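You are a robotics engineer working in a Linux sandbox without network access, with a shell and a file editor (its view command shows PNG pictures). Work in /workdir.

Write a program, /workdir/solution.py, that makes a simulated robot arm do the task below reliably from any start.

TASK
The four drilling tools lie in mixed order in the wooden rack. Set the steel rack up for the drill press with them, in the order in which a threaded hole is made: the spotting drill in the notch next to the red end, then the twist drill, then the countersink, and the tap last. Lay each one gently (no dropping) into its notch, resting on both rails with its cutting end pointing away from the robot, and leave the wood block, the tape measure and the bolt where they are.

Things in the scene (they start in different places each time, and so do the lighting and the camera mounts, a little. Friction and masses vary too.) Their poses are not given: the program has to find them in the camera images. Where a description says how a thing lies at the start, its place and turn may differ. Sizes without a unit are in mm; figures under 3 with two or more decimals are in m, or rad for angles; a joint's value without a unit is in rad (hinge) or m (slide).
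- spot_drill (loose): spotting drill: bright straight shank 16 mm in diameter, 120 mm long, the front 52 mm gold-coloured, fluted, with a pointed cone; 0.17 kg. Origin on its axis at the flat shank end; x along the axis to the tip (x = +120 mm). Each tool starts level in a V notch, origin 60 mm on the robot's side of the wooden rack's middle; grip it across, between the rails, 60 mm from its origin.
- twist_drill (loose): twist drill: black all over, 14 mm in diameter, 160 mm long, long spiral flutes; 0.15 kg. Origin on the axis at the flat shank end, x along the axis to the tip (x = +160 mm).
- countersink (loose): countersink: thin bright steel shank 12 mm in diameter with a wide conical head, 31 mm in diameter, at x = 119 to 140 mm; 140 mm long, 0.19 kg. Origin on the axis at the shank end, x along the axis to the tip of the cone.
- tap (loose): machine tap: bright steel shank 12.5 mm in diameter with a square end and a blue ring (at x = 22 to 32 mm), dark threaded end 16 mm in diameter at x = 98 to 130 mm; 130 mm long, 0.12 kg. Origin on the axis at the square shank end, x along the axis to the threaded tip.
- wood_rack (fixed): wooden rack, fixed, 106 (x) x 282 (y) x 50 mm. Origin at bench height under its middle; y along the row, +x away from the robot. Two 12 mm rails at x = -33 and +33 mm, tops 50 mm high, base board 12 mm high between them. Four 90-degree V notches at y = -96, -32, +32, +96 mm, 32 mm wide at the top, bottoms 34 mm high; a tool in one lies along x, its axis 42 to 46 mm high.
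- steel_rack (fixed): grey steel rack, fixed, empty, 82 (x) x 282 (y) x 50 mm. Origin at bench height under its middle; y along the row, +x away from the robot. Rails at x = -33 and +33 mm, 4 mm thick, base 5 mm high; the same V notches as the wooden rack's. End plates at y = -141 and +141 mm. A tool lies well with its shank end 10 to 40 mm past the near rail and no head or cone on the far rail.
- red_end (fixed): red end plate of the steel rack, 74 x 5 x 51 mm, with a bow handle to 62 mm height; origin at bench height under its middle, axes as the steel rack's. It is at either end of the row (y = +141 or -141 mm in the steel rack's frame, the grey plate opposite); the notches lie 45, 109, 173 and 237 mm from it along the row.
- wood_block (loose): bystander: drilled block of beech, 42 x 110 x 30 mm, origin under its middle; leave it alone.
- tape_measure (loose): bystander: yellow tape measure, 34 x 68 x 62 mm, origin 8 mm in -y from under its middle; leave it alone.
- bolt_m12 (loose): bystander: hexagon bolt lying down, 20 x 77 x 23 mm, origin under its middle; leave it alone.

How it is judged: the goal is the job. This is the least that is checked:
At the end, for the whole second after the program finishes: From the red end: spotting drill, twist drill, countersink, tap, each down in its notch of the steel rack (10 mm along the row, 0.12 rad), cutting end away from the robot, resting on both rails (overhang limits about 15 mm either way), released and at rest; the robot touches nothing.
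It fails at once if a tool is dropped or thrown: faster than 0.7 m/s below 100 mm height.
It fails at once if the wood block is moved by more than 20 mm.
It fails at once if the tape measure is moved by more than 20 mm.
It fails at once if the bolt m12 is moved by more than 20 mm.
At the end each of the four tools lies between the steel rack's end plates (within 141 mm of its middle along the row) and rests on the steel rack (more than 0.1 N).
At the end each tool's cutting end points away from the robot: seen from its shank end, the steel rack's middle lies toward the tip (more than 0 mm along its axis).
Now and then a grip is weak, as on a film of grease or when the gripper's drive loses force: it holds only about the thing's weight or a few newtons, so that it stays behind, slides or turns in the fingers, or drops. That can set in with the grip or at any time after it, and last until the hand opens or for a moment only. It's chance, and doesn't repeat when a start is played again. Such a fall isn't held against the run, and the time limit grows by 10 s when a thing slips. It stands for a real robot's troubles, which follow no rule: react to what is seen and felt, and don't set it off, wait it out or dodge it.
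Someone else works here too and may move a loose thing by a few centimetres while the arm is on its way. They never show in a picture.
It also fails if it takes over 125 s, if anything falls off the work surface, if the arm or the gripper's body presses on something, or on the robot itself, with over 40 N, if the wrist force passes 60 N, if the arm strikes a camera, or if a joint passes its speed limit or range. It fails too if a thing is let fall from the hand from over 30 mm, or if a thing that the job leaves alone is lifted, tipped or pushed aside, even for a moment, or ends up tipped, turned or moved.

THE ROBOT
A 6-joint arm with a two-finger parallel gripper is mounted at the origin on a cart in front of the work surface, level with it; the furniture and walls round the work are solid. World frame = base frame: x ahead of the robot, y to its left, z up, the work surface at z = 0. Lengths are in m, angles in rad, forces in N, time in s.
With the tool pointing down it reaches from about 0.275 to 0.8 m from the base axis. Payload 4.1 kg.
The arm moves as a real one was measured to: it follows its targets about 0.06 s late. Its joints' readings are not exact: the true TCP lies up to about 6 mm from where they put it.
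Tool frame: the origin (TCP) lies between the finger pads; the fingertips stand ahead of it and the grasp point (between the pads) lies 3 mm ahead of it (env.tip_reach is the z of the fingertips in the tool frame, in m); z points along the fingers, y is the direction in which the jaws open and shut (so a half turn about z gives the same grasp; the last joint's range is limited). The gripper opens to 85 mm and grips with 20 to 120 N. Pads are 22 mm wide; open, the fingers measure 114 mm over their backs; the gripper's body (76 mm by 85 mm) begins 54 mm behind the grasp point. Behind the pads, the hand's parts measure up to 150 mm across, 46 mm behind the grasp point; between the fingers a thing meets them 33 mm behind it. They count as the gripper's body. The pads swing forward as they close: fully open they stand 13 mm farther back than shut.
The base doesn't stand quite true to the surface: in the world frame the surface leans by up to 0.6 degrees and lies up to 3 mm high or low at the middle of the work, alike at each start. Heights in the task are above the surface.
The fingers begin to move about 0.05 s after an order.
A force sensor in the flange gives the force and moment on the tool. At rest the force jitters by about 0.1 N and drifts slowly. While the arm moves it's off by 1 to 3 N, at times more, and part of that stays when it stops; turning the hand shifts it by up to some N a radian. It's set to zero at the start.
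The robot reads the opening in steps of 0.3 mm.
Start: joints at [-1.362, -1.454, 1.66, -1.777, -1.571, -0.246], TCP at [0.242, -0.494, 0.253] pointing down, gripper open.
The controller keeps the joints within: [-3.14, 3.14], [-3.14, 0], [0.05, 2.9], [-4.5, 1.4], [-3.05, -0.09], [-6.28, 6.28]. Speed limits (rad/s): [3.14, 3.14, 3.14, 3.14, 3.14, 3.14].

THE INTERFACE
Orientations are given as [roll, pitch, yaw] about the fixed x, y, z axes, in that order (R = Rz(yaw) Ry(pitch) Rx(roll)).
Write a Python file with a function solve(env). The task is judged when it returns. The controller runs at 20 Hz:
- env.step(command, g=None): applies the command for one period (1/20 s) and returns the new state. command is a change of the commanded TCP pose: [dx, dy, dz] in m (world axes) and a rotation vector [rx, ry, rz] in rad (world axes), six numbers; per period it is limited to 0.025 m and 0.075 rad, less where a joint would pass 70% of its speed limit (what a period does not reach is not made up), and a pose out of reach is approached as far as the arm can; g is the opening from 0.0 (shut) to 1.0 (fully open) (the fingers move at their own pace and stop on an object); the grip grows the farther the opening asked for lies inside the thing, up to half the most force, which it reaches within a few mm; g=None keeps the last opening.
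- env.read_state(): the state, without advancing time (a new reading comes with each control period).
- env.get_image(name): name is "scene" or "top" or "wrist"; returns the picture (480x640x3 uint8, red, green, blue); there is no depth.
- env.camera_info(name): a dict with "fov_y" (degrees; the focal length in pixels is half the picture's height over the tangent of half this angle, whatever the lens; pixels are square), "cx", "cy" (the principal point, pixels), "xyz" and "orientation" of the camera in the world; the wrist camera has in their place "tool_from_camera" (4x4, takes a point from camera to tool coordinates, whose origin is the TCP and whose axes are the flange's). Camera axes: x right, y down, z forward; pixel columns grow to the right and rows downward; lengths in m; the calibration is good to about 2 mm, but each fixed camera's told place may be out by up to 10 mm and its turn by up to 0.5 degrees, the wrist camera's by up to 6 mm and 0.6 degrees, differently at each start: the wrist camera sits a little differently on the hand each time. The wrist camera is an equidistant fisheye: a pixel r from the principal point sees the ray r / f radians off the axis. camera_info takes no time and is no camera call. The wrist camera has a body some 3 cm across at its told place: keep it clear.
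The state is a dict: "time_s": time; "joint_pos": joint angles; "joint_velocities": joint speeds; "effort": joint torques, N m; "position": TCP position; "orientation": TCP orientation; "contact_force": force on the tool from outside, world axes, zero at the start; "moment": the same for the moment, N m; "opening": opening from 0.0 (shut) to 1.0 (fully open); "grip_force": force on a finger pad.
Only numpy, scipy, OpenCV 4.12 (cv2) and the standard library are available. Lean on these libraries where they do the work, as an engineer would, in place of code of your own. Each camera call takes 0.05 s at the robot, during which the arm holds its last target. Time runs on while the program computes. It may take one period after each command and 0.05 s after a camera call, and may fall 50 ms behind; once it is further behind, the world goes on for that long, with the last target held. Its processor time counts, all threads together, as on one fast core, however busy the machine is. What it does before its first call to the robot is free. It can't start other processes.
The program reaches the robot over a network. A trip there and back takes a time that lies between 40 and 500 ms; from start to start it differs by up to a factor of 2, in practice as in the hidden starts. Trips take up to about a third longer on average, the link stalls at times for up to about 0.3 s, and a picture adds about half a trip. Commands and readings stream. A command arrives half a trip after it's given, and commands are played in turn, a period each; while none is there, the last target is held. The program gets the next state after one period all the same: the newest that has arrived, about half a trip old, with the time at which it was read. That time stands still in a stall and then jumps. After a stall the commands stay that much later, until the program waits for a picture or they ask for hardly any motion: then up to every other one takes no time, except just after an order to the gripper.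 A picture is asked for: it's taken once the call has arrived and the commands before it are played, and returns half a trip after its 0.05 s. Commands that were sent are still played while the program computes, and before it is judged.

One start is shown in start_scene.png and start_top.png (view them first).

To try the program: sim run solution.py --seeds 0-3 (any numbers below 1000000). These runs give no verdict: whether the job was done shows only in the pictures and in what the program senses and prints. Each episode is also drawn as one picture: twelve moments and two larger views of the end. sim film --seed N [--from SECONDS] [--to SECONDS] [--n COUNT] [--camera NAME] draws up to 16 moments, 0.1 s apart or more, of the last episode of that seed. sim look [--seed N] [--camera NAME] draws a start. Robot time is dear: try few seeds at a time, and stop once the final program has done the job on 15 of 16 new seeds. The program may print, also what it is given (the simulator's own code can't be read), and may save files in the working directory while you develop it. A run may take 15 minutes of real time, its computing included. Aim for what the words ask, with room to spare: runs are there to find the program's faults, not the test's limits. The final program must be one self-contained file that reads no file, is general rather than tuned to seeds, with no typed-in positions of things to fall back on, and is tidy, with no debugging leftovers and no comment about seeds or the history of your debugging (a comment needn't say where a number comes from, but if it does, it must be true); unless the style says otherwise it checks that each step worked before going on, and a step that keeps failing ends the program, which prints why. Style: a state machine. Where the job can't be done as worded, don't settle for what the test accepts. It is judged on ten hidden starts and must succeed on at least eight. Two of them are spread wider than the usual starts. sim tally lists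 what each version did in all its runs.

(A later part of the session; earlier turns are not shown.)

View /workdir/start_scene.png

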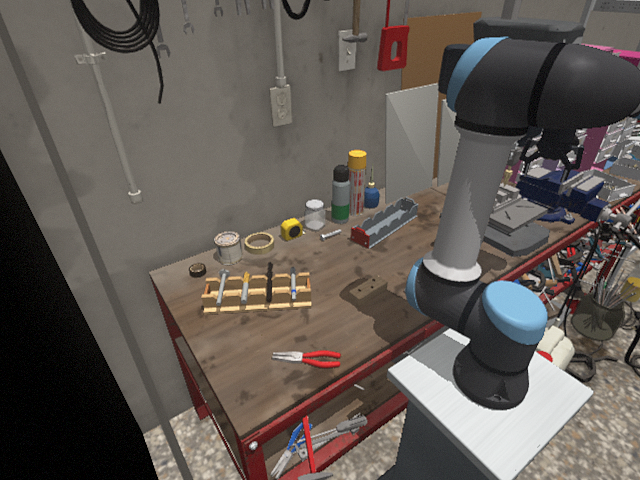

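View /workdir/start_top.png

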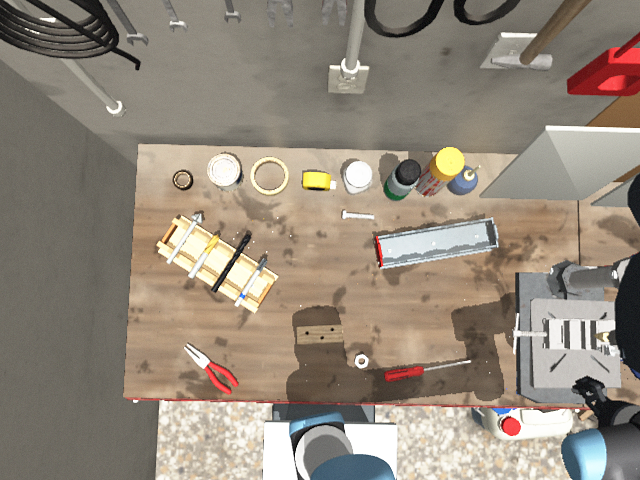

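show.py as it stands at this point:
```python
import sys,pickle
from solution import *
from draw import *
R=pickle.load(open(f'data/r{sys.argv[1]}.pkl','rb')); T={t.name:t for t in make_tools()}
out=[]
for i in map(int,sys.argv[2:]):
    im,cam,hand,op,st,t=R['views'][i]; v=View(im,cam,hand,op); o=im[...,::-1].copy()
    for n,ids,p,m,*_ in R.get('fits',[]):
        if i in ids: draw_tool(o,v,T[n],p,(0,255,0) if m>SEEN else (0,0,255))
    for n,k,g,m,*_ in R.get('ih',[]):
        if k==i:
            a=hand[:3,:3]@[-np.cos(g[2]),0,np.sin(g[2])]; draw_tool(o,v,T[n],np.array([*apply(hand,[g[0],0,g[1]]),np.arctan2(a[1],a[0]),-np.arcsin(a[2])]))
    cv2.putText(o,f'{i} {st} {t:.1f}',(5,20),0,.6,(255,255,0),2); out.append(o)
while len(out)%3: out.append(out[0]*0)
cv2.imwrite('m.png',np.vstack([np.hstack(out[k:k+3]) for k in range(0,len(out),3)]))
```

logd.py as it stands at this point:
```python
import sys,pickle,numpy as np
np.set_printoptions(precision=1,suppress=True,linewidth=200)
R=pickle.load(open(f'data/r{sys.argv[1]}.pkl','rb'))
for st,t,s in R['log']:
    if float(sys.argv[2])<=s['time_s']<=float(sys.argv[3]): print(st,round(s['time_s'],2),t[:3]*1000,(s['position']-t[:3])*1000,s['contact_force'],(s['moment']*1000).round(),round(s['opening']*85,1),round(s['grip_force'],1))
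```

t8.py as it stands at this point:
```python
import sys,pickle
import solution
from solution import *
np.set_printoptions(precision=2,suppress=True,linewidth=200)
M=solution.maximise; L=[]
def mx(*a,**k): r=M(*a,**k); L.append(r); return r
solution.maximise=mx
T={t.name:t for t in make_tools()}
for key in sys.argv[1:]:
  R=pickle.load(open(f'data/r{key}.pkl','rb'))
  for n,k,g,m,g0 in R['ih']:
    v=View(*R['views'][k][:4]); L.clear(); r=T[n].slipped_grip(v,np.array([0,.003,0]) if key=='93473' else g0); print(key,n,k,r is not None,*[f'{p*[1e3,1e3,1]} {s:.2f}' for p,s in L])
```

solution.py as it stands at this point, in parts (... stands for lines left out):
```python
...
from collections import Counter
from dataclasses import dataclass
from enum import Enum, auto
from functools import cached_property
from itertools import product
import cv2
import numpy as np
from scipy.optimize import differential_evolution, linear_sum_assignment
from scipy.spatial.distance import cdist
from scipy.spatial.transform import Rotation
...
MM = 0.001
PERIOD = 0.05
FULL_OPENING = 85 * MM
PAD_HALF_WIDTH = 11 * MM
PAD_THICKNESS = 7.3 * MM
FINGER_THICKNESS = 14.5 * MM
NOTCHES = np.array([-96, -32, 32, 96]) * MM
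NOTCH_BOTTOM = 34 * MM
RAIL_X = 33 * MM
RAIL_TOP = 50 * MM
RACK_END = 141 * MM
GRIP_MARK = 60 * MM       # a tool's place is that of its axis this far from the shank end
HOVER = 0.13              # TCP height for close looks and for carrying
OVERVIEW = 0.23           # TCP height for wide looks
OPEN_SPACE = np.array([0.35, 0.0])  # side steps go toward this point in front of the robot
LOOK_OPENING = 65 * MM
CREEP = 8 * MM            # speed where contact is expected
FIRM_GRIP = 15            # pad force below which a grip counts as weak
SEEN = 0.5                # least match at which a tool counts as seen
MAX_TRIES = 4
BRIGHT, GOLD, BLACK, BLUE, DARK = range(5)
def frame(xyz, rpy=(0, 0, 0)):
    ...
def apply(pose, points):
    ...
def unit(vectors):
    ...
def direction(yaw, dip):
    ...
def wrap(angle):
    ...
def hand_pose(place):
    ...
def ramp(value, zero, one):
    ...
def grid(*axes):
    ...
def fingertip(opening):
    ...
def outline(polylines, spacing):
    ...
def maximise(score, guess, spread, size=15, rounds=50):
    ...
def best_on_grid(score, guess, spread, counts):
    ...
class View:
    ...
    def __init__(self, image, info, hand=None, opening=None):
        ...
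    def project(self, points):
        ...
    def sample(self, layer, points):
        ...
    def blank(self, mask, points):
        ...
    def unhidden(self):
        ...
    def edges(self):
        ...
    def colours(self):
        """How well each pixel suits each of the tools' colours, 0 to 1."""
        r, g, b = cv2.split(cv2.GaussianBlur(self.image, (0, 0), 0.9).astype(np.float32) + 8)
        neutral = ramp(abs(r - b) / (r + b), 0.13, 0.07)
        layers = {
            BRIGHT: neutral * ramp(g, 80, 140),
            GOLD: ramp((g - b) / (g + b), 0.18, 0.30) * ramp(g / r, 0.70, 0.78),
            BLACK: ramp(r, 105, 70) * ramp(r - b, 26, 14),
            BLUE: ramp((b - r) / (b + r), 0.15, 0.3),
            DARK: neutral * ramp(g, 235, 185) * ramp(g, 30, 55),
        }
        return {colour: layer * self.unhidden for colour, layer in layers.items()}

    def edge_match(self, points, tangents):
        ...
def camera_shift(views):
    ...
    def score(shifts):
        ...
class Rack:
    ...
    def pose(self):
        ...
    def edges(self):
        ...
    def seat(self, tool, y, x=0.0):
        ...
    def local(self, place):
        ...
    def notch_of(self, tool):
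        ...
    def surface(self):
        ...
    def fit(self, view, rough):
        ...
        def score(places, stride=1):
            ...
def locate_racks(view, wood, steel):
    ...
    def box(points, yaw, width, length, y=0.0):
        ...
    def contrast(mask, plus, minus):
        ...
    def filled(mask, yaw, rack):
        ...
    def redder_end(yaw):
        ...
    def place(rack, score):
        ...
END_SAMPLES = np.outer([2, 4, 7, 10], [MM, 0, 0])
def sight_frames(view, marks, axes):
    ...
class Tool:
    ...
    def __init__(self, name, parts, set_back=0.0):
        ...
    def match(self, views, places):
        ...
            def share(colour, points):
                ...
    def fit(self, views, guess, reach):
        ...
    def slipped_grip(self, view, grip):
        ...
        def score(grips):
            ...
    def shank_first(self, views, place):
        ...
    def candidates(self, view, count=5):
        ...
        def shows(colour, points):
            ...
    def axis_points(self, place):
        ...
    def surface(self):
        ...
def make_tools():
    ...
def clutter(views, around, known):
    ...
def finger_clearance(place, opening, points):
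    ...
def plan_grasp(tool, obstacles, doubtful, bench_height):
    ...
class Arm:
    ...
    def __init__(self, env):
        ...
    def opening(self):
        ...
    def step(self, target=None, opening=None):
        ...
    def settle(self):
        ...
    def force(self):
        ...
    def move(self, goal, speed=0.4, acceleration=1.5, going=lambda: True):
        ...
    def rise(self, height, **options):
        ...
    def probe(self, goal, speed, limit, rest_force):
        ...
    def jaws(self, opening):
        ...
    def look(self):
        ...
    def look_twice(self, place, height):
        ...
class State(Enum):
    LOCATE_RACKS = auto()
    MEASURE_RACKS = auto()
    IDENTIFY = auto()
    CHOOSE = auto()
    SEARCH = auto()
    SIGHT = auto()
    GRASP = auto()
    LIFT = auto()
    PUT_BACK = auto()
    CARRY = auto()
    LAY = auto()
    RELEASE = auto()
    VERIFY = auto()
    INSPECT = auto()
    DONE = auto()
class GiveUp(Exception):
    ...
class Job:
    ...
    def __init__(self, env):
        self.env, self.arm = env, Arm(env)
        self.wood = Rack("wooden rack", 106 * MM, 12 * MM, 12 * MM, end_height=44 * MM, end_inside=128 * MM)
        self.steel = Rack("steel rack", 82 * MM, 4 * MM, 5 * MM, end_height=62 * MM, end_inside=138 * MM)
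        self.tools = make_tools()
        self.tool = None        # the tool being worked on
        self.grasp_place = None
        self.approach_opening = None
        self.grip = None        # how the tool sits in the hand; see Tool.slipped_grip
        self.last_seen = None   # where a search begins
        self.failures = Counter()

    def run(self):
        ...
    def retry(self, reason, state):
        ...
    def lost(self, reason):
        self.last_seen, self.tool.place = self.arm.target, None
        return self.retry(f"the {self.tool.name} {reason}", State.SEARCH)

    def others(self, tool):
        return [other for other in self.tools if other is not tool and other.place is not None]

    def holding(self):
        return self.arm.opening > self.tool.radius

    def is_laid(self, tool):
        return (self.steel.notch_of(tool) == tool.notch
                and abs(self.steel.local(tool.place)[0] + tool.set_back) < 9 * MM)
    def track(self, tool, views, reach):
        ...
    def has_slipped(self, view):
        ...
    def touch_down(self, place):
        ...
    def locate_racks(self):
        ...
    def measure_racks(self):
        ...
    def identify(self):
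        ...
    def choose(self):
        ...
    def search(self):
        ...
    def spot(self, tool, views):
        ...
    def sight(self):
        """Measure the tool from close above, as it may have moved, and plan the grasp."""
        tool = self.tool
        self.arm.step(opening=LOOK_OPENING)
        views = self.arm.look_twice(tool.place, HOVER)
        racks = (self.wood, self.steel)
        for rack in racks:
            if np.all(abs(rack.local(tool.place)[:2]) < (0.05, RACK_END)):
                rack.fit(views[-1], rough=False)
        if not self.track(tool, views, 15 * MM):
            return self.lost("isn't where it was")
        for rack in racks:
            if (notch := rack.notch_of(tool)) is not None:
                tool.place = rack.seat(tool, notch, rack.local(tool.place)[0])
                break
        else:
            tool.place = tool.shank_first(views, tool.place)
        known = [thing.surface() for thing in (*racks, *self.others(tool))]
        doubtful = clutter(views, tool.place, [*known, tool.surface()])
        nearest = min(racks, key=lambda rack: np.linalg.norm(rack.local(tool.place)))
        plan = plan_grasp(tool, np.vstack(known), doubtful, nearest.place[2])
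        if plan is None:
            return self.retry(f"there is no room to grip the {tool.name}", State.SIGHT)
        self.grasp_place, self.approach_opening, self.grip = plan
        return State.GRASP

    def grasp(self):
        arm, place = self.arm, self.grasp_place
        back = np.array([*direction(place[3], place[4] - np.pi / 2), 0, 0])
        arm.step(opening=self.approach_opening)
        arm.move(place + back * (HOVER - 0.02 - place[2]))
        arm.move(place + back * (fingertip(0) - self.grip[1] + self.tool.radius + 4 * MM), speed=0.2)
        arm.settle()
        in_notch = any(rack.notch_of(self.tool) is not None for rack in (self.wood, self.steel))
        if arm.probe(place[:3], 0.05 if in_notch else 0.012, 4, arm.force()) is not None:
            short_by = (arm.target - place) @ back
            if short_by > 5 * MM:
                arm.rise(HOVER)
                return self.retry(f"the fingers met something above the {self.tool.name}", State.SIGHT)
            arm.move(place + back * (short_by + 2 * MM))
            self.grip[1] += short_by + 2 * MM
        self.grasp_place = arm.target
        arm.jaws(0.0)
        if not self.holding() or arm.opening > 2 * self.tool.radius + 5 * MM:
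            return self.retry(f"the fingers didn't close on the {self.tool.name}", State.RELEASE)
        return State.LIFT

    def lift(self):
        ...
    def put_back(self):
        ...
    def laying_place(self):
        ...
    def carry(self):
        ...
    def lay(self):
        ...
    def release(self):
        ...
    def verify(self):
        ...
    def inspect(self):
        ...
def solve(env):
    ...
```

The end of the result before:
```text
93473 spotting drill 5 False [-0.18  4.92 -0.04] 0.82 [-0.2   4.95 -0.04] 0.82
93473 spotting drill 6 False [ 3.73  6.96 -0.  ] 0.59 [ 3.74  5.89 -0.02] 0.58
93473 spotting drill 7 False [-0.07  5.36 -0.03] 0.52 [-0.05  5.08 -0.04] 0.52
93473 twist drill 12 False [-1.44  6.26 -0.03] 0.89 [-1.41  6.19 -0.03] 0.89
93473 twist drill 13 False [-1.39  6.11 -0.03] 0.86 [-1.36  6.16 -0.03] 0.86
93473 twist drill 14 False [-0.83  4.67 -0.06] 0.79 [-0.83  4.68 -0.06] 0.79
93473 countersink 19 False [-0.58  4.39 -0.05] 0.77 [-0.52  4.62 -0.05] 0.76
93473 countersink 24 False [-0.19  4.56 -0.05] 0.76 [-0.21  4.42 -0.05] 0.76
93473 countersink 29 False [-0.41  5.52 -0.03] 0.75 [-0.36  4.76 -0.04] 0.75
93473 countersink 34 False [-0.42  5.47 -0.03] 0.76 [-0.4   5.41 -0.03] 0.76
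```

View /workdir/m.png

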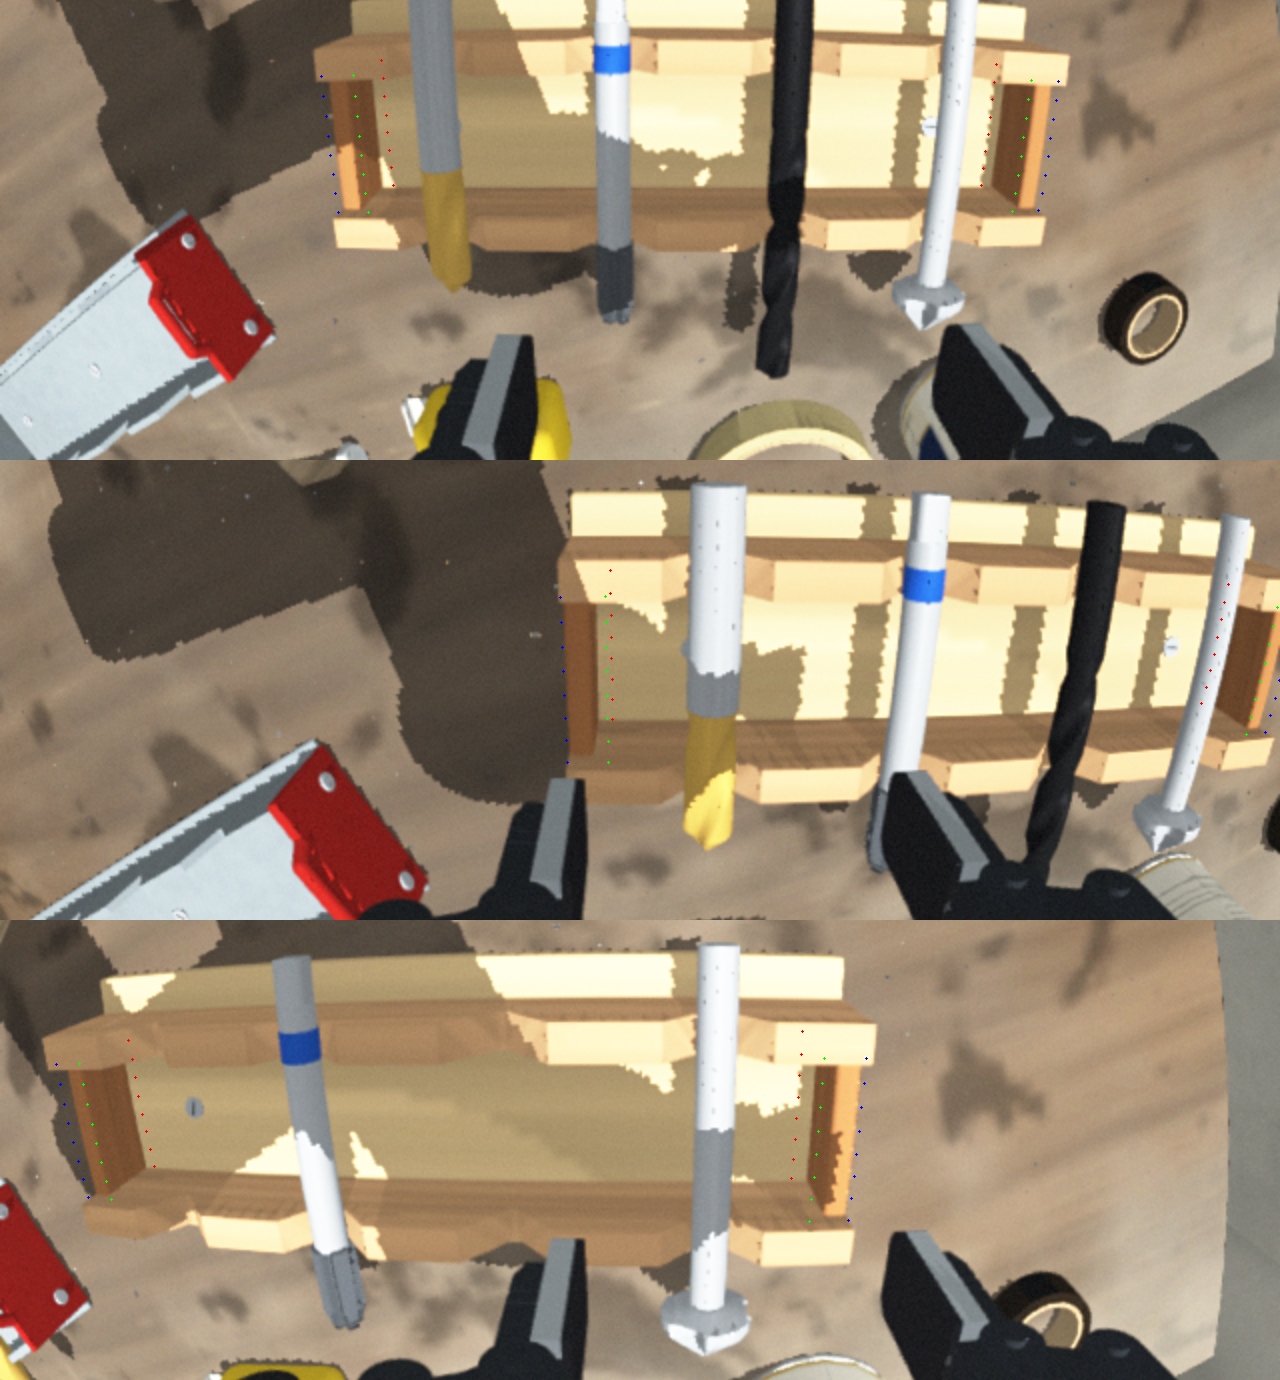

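```bash
cd /workdir; python3 - <<'E'
s=open('solution.py').read()
s=s.replace("end_height=44 * MM, end_inside=128","end_height=40 * MM, end_inside=132").replace("ramp(g, 80, 140)","ramp(g, 70, 115)")
a=s.index("        in_notch = any("); b=s.index("        self.grasp_place = arm.target")
s=s[:a]+'''        in_notch = any(rack.notch_of(self.tool) is not None for rack in (self.wood, self.steel))
        # A tool that lies low is pinched with the very tips, so they feel for the bench first.
        feel_for_bench = place[2] - fingertip(0) < self.bench_height(place) + 4 * MM
        goal = place - back * 5 * MM * feel_for_bench
        touched = arm.probe(goal[:3], 0.05 if in_notch else 0.012, 4, arm.force()) is not None
        if (arm.target - place) @ back > 5 * MM:
            arm.rise(HOVER)
            return self.retry(f"the fingers met something above the {self.tool.name}", State.SIGHT)
        if touched or feel_for_bench:
            arm.move(arm.target + back * (fingertip(0) - fingertip(arm.opening) + 1 * MM))
            arm.settle()
        self.grip[1] += (arm.target - place) @ back
'''+s[b:]
open('solution.py','w').write(s)
E
cat solution.py tail.py > dev.py; sim run dev.py --seeds 0,20,23,41 | tee out.txt; for k in $(grep key out.txt | awk '{print $2}'); do echo == $k; grep -v -e choose -e 'rack True' data/r$k.txt; done
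```

```text
seed 0: stopped at 8.61 s: the program stopped with an error, or used up its computing time (8.61 s, 0.84 s of it while the program computed)
  peaks (forces smoothed over 0.04 s; joint_speed as a share of its limit): {'wrist_N': 2.25, 'joint_speed': 0.55}
  printed:
    Traceback (most recent call last):
      File "/workdir/dev.py", line 1014, in solve
        try: _solve(env)
             ~~~~~~^^^^^
      File "/workdir/dev.py", line 969, in solve
        Job(env).run()
        ~~~~~~~~~~~~^^
      File "/workdir/dev.py", line 694, in run
        state = getattr(self, state.name.lower())()
      File "/workdir/dev.py", line 1006, in g
        REC['st']=name; _p(round(self.arm.state['time_s'],1),name,self.tool.name if self.tool else ''); return f(self)
                                                                                                               ~^^^^^^
      File "/workdir/dev.py", line 869, in grasp
        feel_for_bench = place[2] - fingertip(0) < self.bench_height(place) + 4 * MM
                                                   ^^^^^^^^^^^^^^^^^
    AttributeError: 'Job' object has no attribute 'bench_height'
    key 93473
seed 20: stopped at 8.90 s: the program stopped with an error, or used up its computing time (8.9 s, 0.74 s of it while the program computed)
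  peaks (forces smoothed over 0.04 s; joint_speed as a share of its limit): {'wrist_N': 2.01, 'joint_speed': 0.54}
  printed:
    Traceback (most recent call last):
      File "/workdir/dev.py", line 1014, in solve
        try: _solve(env)
             ~~~~~~^^^^^
      File "/workdir/dev.py", line 969, in solve
        Job(env).run()
        ~~~~~~~~~~~~^^
      File "/workdir/dev.py", line 694, in run
        state = getattr(self, state.name.lower())()
      File "/workdir/dev.py", line 1006, in g
        REC['st']=name; _p(round(self.arm.state['time_s'],1),name,self.tool.name if self.tool else ''); return f(self)
                                                                                                               ~^^^^^^
      File "/workdir/dev.py", line 869, in grasp
        feel_for_bench = place[2] - fingertip(0) < self.bench_height(place) + 4 * MM
                                                   ^^^^^^^^^^^^^^^^^
    AttributeError: 'Job' object has no attribute 'bench_height'
    key 28486
seed 23: stopped at 8.68 s: the program stopped with an error, or used up its computing time (8.68 s, 0.76 s of it while the program computed)
  peaks (forces smoothed over 0.04 s; joint_speed as a share of its limit): {'wrist_N': 2.85, 'joint_speed': 0.54}
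  printed:
    Traceback (most recent call last):
      File "/workdir/dev.py", line 1014, in solve
        try: _solve(env)
             ~~~~~~^^^^^
      File "/workdir/dev.py", line 969, in solve
        Job(env).run()
        ~~~~~~~~~~~~^^
      File "/workdir/dev.py", line 694, in run
        state = getattr(self, state.name.lower())()
      File "/workdir/dev.py", line 1006, in g
        REC['st']=name; _p(round(self.arm.state['time_s'],1),name,self.tool.name if self.tool else ''); return f(self)
                                                                                                               ~^^^^^^
      File "/workdir/dev.py", line 869, in grasp
        feel_for_bench = place[2] - fingertip(0) < self.bench_height(place) + 4 * MM
                                                   ^^^^^^^^^^^^^^^^^
    AttributeError: 'Job' object has no attribute 'bench_height'
    key 90306
seed 41: stopped at 8.93 s: the program stopped with an error, or used up its computing time (8.93 s, 0.71 s of it while the program computed)
  peaks (forces smoothed over 0.04 s; joint_speed as a share of its limit): {'wrist_N': 2.02, 'joint_speed': 0.56}
  printed:
    Traceback (most recent call last):
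      File "/workdir/dev.py", line 1014, in solve
        try: _solve(env)
             ~~~~~~^^^^^
      File "/workdir/dev.py", line 969, in solve
        Job(env).run()
        ~~~~~~~~~~~~^^
      File "/workdir/dev.py", line 694, in run
        state = getattr(self, state.name.lower())()
      File "/workdir/dev.py", line 1006, in g
        REC['st']=name; _p(round(self.arm.state['time_s'],1),name,self.tool.name if self.tool else ''); return f(self)
                                                                                                               ~^^^^^^
      File "/workdir/dev.py", line 869, in grasp
        feel_for_bench = place[2] - fingertip(0) < self.bench_height(place) + 4 * MM
                                                   ^^^^^^^^^^^^^^^^^
    AttributeError: 'Job' object has no attribute 'bench_height'
    key 38659
seed 0 drawn, picture: /workdir/pics/film_9_0.png
seed 20 drawn, picture: /workdir/pics/film_9_20.png
seed 23 drawn, picture: /workdir/pics/film_9_23.png
seed 41 drawn, picture: /workdir/pics/film_9_41.png
4 run
== 93473
0.0 locate_racks 
1.2 measure_racks 
4.4 identify 
5.7 sight spotting drill
    fit spotting drill [3, 4] [520.873  91.02   39.999  -0.321   0.013] d [ 2.118 -0.736 -1.023  0.008  0.013] 0.72
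    plan 67 (array([520.653,  90.377,  44.519,  -0.33 ,   0.   ]), 0.03, array([0., 3., 0.]))
7.6 grasp spotting drill
== 28486
0.0 locate_racks 
1.2 measure_racks 
5.0 identify 
6.1 sight spotting drill
    fit spotting drill [3, 4] [ 584.928 -113.192   38.498   -0.161   -0.017] d [-0.333  0.326 -0.375  0.001 -0.017] 0.68
    plan 8 (array([ 585.013, -112.678,   41.739,   -0.162,    0.   ]), 0.03, array([0., 3., 0.]))
7.9 grasp spotting drill
== 90306
0.0 locate_racks 
1.2 measure_racks 
5.0 identify 
6.0 sight spotting drill
    fit spotting drill [3, 4] [495.908 424.503  42.728  -0.256   0.013] d [ 0.501 -0.705  1.013  0.009  0.013] 0.8
    plan 0 (array([495.925, 424.565,  43.664,  -0.266,   0.   ]), 0.03, array([0., 3., 0.]))
7.7 grasp spotting drill
== 38659
0.0 locate_racks 
1.2 measure_racks 
5.2 identify 
6.3 sight spotting drill
    fit spotting drill [3, 4] [512.056 -83.492  38.367   0.054  -0.036] d [-0.713 -0.132 -1.049  0.004 -0.036] 0.62
    plan 0 (array([512.044, -83.253,  41.93 ,   0.05 ,   0.   ]), 0.03, array([0., 3., 0.]))
8.0 grasp spotting drill
```

```bash
cd /workdir; python3 - <<'E'
s=open('solution.py').read()
s=s.replace('''    def holding(self):''','''    def bench_height(self, place):
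        return min(self.wood, self.steel, key=lambda rack: np.linalg.norm(rack.local(place))).place[2]

    def holding(self):''').replace('''        nearest = min(racks, key=lambda rack: np.linalg.norm(rack.local(tool.place)))
''','').replace("doubtful, nearest.place[2])","doubtful, self.bench_height(tool.place))")
open('solution.py','w').write(s)
E
cat > go.sh <<'E'
cat solution.py tail.py $2 > dev.py; sim run dev.py --seeds $1 | grep -v drawn | tee out.txt
E
cat > ev.sh <<'E'
for k in $(grep key out.txt | awk '{print $2}'); do echo == $k; grep -v -e choose -e 'rack True' data/r$k.txt; done
E
sh go.sh 20; sh ev.sh
```

```text
seed 20: ran (83.08 s, 3.34 s of it while the program computed)
  peaks (forces smoothed over 0.04 s; joint_speed as a share of its limit): {'wrist_N': 9.44, 'joint_speed': 0.54}
  printed:
    12.2 s: the spotting drill is slipping; going to PUT_BACK
    Done: the four tools lie in the steel rack in working order.
    key 28486
1 run
== 28486
0.0 locate_racks 
1.2 measure_racks 
5.0 identify 
6.3 sight spotting drill
    fit spotting drill [3, 4] [ 584.807 -113.162   38.572   -0.161   -0.013] d [-0.456  0.419 -0.362  0.001 -0.013] 0.68
    plan 8 (array([ 584.892, -112.645,   41.813,   -0.162,    0.   ]), 0.03, array([0., 3., 0.]))
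8.1 grasp spotting drill
    probe None left -0.0 F [-0.667 -0.355  0.509]
    jaws 14.2 58.3 F [ 4.003 -6.11   2.517]
11.5 lift spotting drill
    inhand 5 [ 0.142 17.111 -0.034]
!! the spotting drill is slipping
12.2 put_back spotting drill
    probe None left 0.1 F [-0.173  0.273  1.045]
14.0 release spotting drill
    jaws 30.0 0.0 F [ 4.926 -5.397  0.354]
14.8 verify spotting drill
    fit spotting drill [6, 7] [ 584.925 -113.231   38.367   -0.16    -0.018] d [ 0.034 -0.586 -0.446  0.002 -0.018] 0.68
16.2 sight spotting drill
    fit spotting drill [8, 9] [ 585.032 -113.181   38.515   -0.159   -0.021] d [ 0.106  0.05   0.148  0.001 -0.004] 0.68
    plan 16 (array([ 585.13 , -112.58 ,   41.772,   -0.162,    0.   ]), 0.03, array([0., 3., 0.]))
17.8 grasp spotting drill
    probe None left -0.0 F [-0.401 -0.546 -0.255]
    jaws 14.2 58.3 F [ 4.457 -6.339  1.91 ]
21.3 lift spotting drill
    inhand 10 None
21.9 carry spotting drill
    inhand 11 None
25.1 lay spotting drill
    inhand 12 None
    probe [-0.658  2.645  0.623] left 5.7 F [-0.596  2.758  1.808]
    probe [ 1.292 -0.433  2.253] left 5.3 F [-1.031 -1.581  9.949]
28.3 release spotting drill
    jaws 29.7 0.0 F [ 5.91  -2.683  0.73 ]
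29.1 verify spotting drill
    fit spotting drill [13, 14] [523.395 349.756  40.606   0.393  -0.037] d [-0.573 -0.307 -0.433 -0.004 -0.037] 0.69
30.5 sight twist drill
    fit twist drill [15, 16] [ 563.901 -239.614   35.197   -0.159   -0.039] d [-0.668  0.283 -2.322  0.003 -0.039] 0.55
    plan 0 (array([ 563.904, -239.596,   40.3  ,   -0.163,    0.   ]), 0.036, array([0., 3., 0.]))
33.3 grasp twist drill
    probe None left -0.0 F [ 0.711 -0.351 -0.194]
    jaws 12.1 58.3 F [ 5.285 -3.558  2.367]
36.8 lift twist drill
    inhand 17 None
37.5 carry twist drill
    inhand 18 None
41.0 lay twist drill
    inhand 19 None
    probe [-1.161  1.821  3.78 ] left 4.3 F [-2.526  2.325  7.593]
    probe [ 1.375 -1.814  1.776] left 4.5 F [ 0.885 -1.615  2.123]
    probe [-0.416  2.2    1.828] left 4.5 F [-0.232  1.863  1.894]
    probe [ 0.914 -2.223  1.938] left 4.5 F [ 0.803 -1.82   2.147]
    probe [-0.867  2.563  2.378] left 4.5 F [-0.649  2.272  2.584]
    probe [ 0.949 -2.782  2.338] left 4.5 F [ 0.594 -2.39   2.249]
45.1 release twist drill
    jaws 27.7 0.0 F [ 5.461 -3.879  0.783]
45.9 verify twist drill
    fit twist drill [20, 21] [547.412 290.492  39.725   0.398  -0.029] d [-0.221 -0.078 -0.19   0.001 -0.029] 0.88
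47.4 sight countersink
    fit countersink [22, 23] [ 553.987 -303.212   34.049   -0.161   -0.045] d [-0.235 -0.157 -2.056  0.001 -0.045] 0.66
    plan 0 (array([ 553.987, -303.211,   38.791,   -0.162,    0.   ]), 0.034, array([-0.,  3.,  0.]))
50.2 grasp countersink
    probe None left -0.0 F [-0.541  0.278 -0.735]
    jaws 10.1 58.4 F [ 5.404 -2.021  2.585]
53.7 lift countersink
    inhand 24 None
54.3 carry countersink
    inhand 25 None
57.9 lay countersink
    inhand 26 None
    probe [-1.333  0.95   2.651] left 5.0 F [-1.786  2.421  5.308]
    probe [-0.188 -1.85   2.393] left 4.7 F [-2.151 -1.7    8.162]
    probe [-0.784  2.711  2.421] left 5.0 F [-0.793  2.226  3.014]
    probe [ 0.457 -2.285  1.419] left 5.0 F [ 0.411 -2.096  1.567]
    probe [-1.456  1.504  2.416] left 5.0 F [-1.546  1.452  2.006]
    probe [ 0.37  -2.473  1.933] left 5.0 F [ 0.225 -2.616  1.641]
62.0 release countersink
    jaws 25.6 0.0 F [ 5.078 -3.179 -0.237]
62.9 verify countersink
    fit countersink [27, 28] [571.106 230.366  37.218   0.384  -0.036] d [-0.553 -0.434 -0.894 -0.014 -0.036] 0.76
64.3 sight tap
    fit tap [29, 30] [ 576.425 -176.812   35.613   -0.16    -0.005] d [ 1.508 -0.073 -0.846  0.003 -0.005] 0.66
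    plan 48 (array([ 576.477, -176.488,   38.881,   -0.162,    0.   ]), 0.0345, array([0., 3., 0.]))
66.7 grasp tap
    probe None left -0.0 F [ 0.298  0.43  -0.37 ]
    jaws 10.5 58.4 F [ 5.389 -4.307  1.921]
70.1 lift tap
    inhand 31 None
70.7 carry tap
    inhand 32 None
73.4 lay tap
    inhand 33 None
    probe [-1.726  1.699  3.634] left 3.1 F [-2.71   2.38   7.129]
    probe [ 0.685 -1.499  1.978] left 3.2 F [ 0.742 -2.102  4.21 ]
    probe [-0.587  2.333  1.731] left 3.4 F [-0.465  2.098  1.704]
    probe [ 0.147 -1.502  3.269] left 3.0 F [-1.913 -1.68   8.534]
77.5 release tap
    jaws 26.3 0.0 F [ 4.973 -3.188  0.75 ]
78.3 verify tap
    fit tap [34, 35] [597.755 171.957  38.733   0.406   0.005] d [-0.117 -0.561 -0.072  0.009  0.005] 0.74
79.7 inspect tap
    fit spotting drill [36, 37] [524.083 349.46   41.78    0.396  -0.019] d [ 0.687 -0.296  1.174  0.003  0.018] 0.76
    fit twist drill [36, 37] [548.112 290.866  38.795   0.399  -0.038] d [ 0.7    0.374 -0.93   0.001 -0.009] 0.8
    fit countersink [36, 37] [571.792 230.615  37.011   0.393  -0.051] d [ 0.686  0.249 -0.207  0.009 -0.015] 0.8
    fit tap [36, 37] [598.038 172.7    39.838   0.394  -0.002] d [ 0.283  0.743  1.105 -0.012 -0.007] 0.7
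```

```bash
cd /workdir; python3 show.py 28486 5 15 16 22 23 30 35 36 37; python3 logd.py 28486 11.3 12.4; python3 t8.py 28486
```

View /workdir/m.png

```text
grasp 11.32 [ 584.9 -112.6   41.8] [-0. -0. -0.] [ 4.2 -5.8  0.8] [ -40.  -57. -151.] 30.0 0.0
grasp 11.38 [ 584.9 -112.6   41.8] [ 0. -0. -0.] [ 4.6 -6.   0.8] [ -40.  -61. -146.] 26.3 0.0
grasp 11.43 [ 584.9 -112.6   41.8] [-0. -0. -0.] [ 4.5 -6.   0.7] [ -41.  -49. -144.] 19.2 0.0
grasp 11.47 [ 584.9 -112.6   41.8] [ 0.  -0.   0.1] [ 3.7 -5.9  3.3] [  22.  199. -164.] 14.2 58.4
grasp 11.53 [ 584.9 -112.6   41.8] [ 0.  -0.   0.1] [ 4.  -6.1  2.5] [ -16.   92. -155.] 14.2 58.3
lift 11.57 [ 584.9 -112.6   42.3] [ 0.  -0.  -0.4] [ 3.9 -6.1  2.4] [ -32.  100. -155.] 14.2 58.3
lift 11.62 [ 584.9 -112.6   43.7] [ 0.  -0.  -1.8] [ 4.7 -5.9  1.4] [ -62.  -52. -153.] 14.2 58.3
lift 11.68 [ 584.9 -112.6   46.1] [-0.1  0.  -4. ] [ 4.8 -5.5 -1.5] [ -36.  -60. -147.] 14.2 58.2
lift 11.72 [ 584.9 -112.6   49.5] [-0.2  0.1 -6.3] [ 5.1 -6.  -1.8] [ -49.  -61. -156.] 15.2 19.8
lift 11.78 [ 584.9 -112.6   51.9] [-0.2  0.1 -6.6] [ 4.7 -5.3 -2.1] [ -59.  -54. -163.] 15.5 12.3
lift 11.82 [ 584.9 -112.6   53.3] [-0.2  0.1 -5.1] [ 4.6 -4.4 -0.7] [ -51.  -60. -151.] 15.5 11.4
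lift 11.88 [ 584.9 -112.6   53.8] [-0.   0.  -2.8] [ 5.2 -4.6 -0.9] [ -32.  -81. -156.] 15.5 10.7
lift 11.93 [ 584.9 -112.6   53.8] [ 0.  -0.  -0.9] [ 4.4 -4.9 -0.6] [ -34.  -43. -150.] 15.5 10.1
lift 11.97 [ 584.9 -112.6   53.8] [ 0.1 -0.  -0.1] [ 4.7 -5.7 -0.3] [ -35.  -60. -147.] 15.5 10.0
lift 12.03 [ 584.9 -112.6   53.8] [ 0.  -0.   0.1] [ 5.  -5.8 -0.9] [ -57.  -84. -144.] 15.5 10.0
put_back 12.22 [ 584.9 -112.6   53.8] [ 0.  -0.   0.1] [ 5.  -5.8  0.1] [ -55. -100. -157.] 15.5 10.0
put_back 12.28 [ 584.9 -112.6   53.8] [ 0.  -0.   0.1] [ 4.9 -5.8  0.5] [ -55. -118. -158.] 15.5 10.0
put_back 12.32 [ 584.9 -112.6   53.3] [ 0.  -0.   0.5] [ 4.7 -5.8  0.4] [ -56. -107. -159.] 15.5 10.8
put_back 12.38 [ 584.9 -112.6   52.9] [ 0. -0.  1.] [ 4.4 -5.5  1.3] [ -24.    0. -140.] 15.5 11.2
28486 spotting drill 5 True [ 1.4   6.98 -0.08] 0.46 [ 0.14 17.11 -0.03] 0.83
28486 spotting drill 10 False [ 0.61  4.93 -0.03] 0.79 [ 0.59  5.07 -0.03] 0.79
28486 spotting drill 11 False [ 0.7   4.65 -0.03] 0.63 [-0.12 11.9   0.  ] 0.64
28486 spotting drill 12 False [ 2.06  3.73 -0.07] 0.68 [ 1.69  1.94 -0.14] 0.71
28486 twist drill 17 False [ 0.4   6.66 -0.01] 0.86 [ 0.42  6.61 -0.01] 0.86
28486 twist drill 18 False [ 0.21  6.28 -0.02] 0.87 [ 0.19  6.33 -0.03] 0.87
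28486 twist drill 19 False [ 0.21  6.48 -0.02] 0.87 [ 0.2   6.2  -0.03] 0.87
28486 countersink 24 False [ 0.86  6.66 -0.03] 0.80 [ 0.89  6.43 -0.03] 0.80
28486 countersink 25 False [ 1.12  5.21 -0.08] 0.66 [ 1.42  4.09 -0.13] 0.69
28486 countersink 26 False [ 1.04  5.77 -0.08] 0.73 [ 1.47  4.25 -0.13] 0.75
28486 tap 31 False [ 1.99  5.95 -0.03] 0.65 [ 2.02  5.74 -0.04] 0.65
28486 tap 32 False [ 1.14  7.   -0.08] 0.49 [ 1.56  3.71 -0.16] 0.54
28486 tap 33 False [ 1.47  5.18 -0.08] 0.53 [ 1.84  3.67 -0.14] 0.56
```

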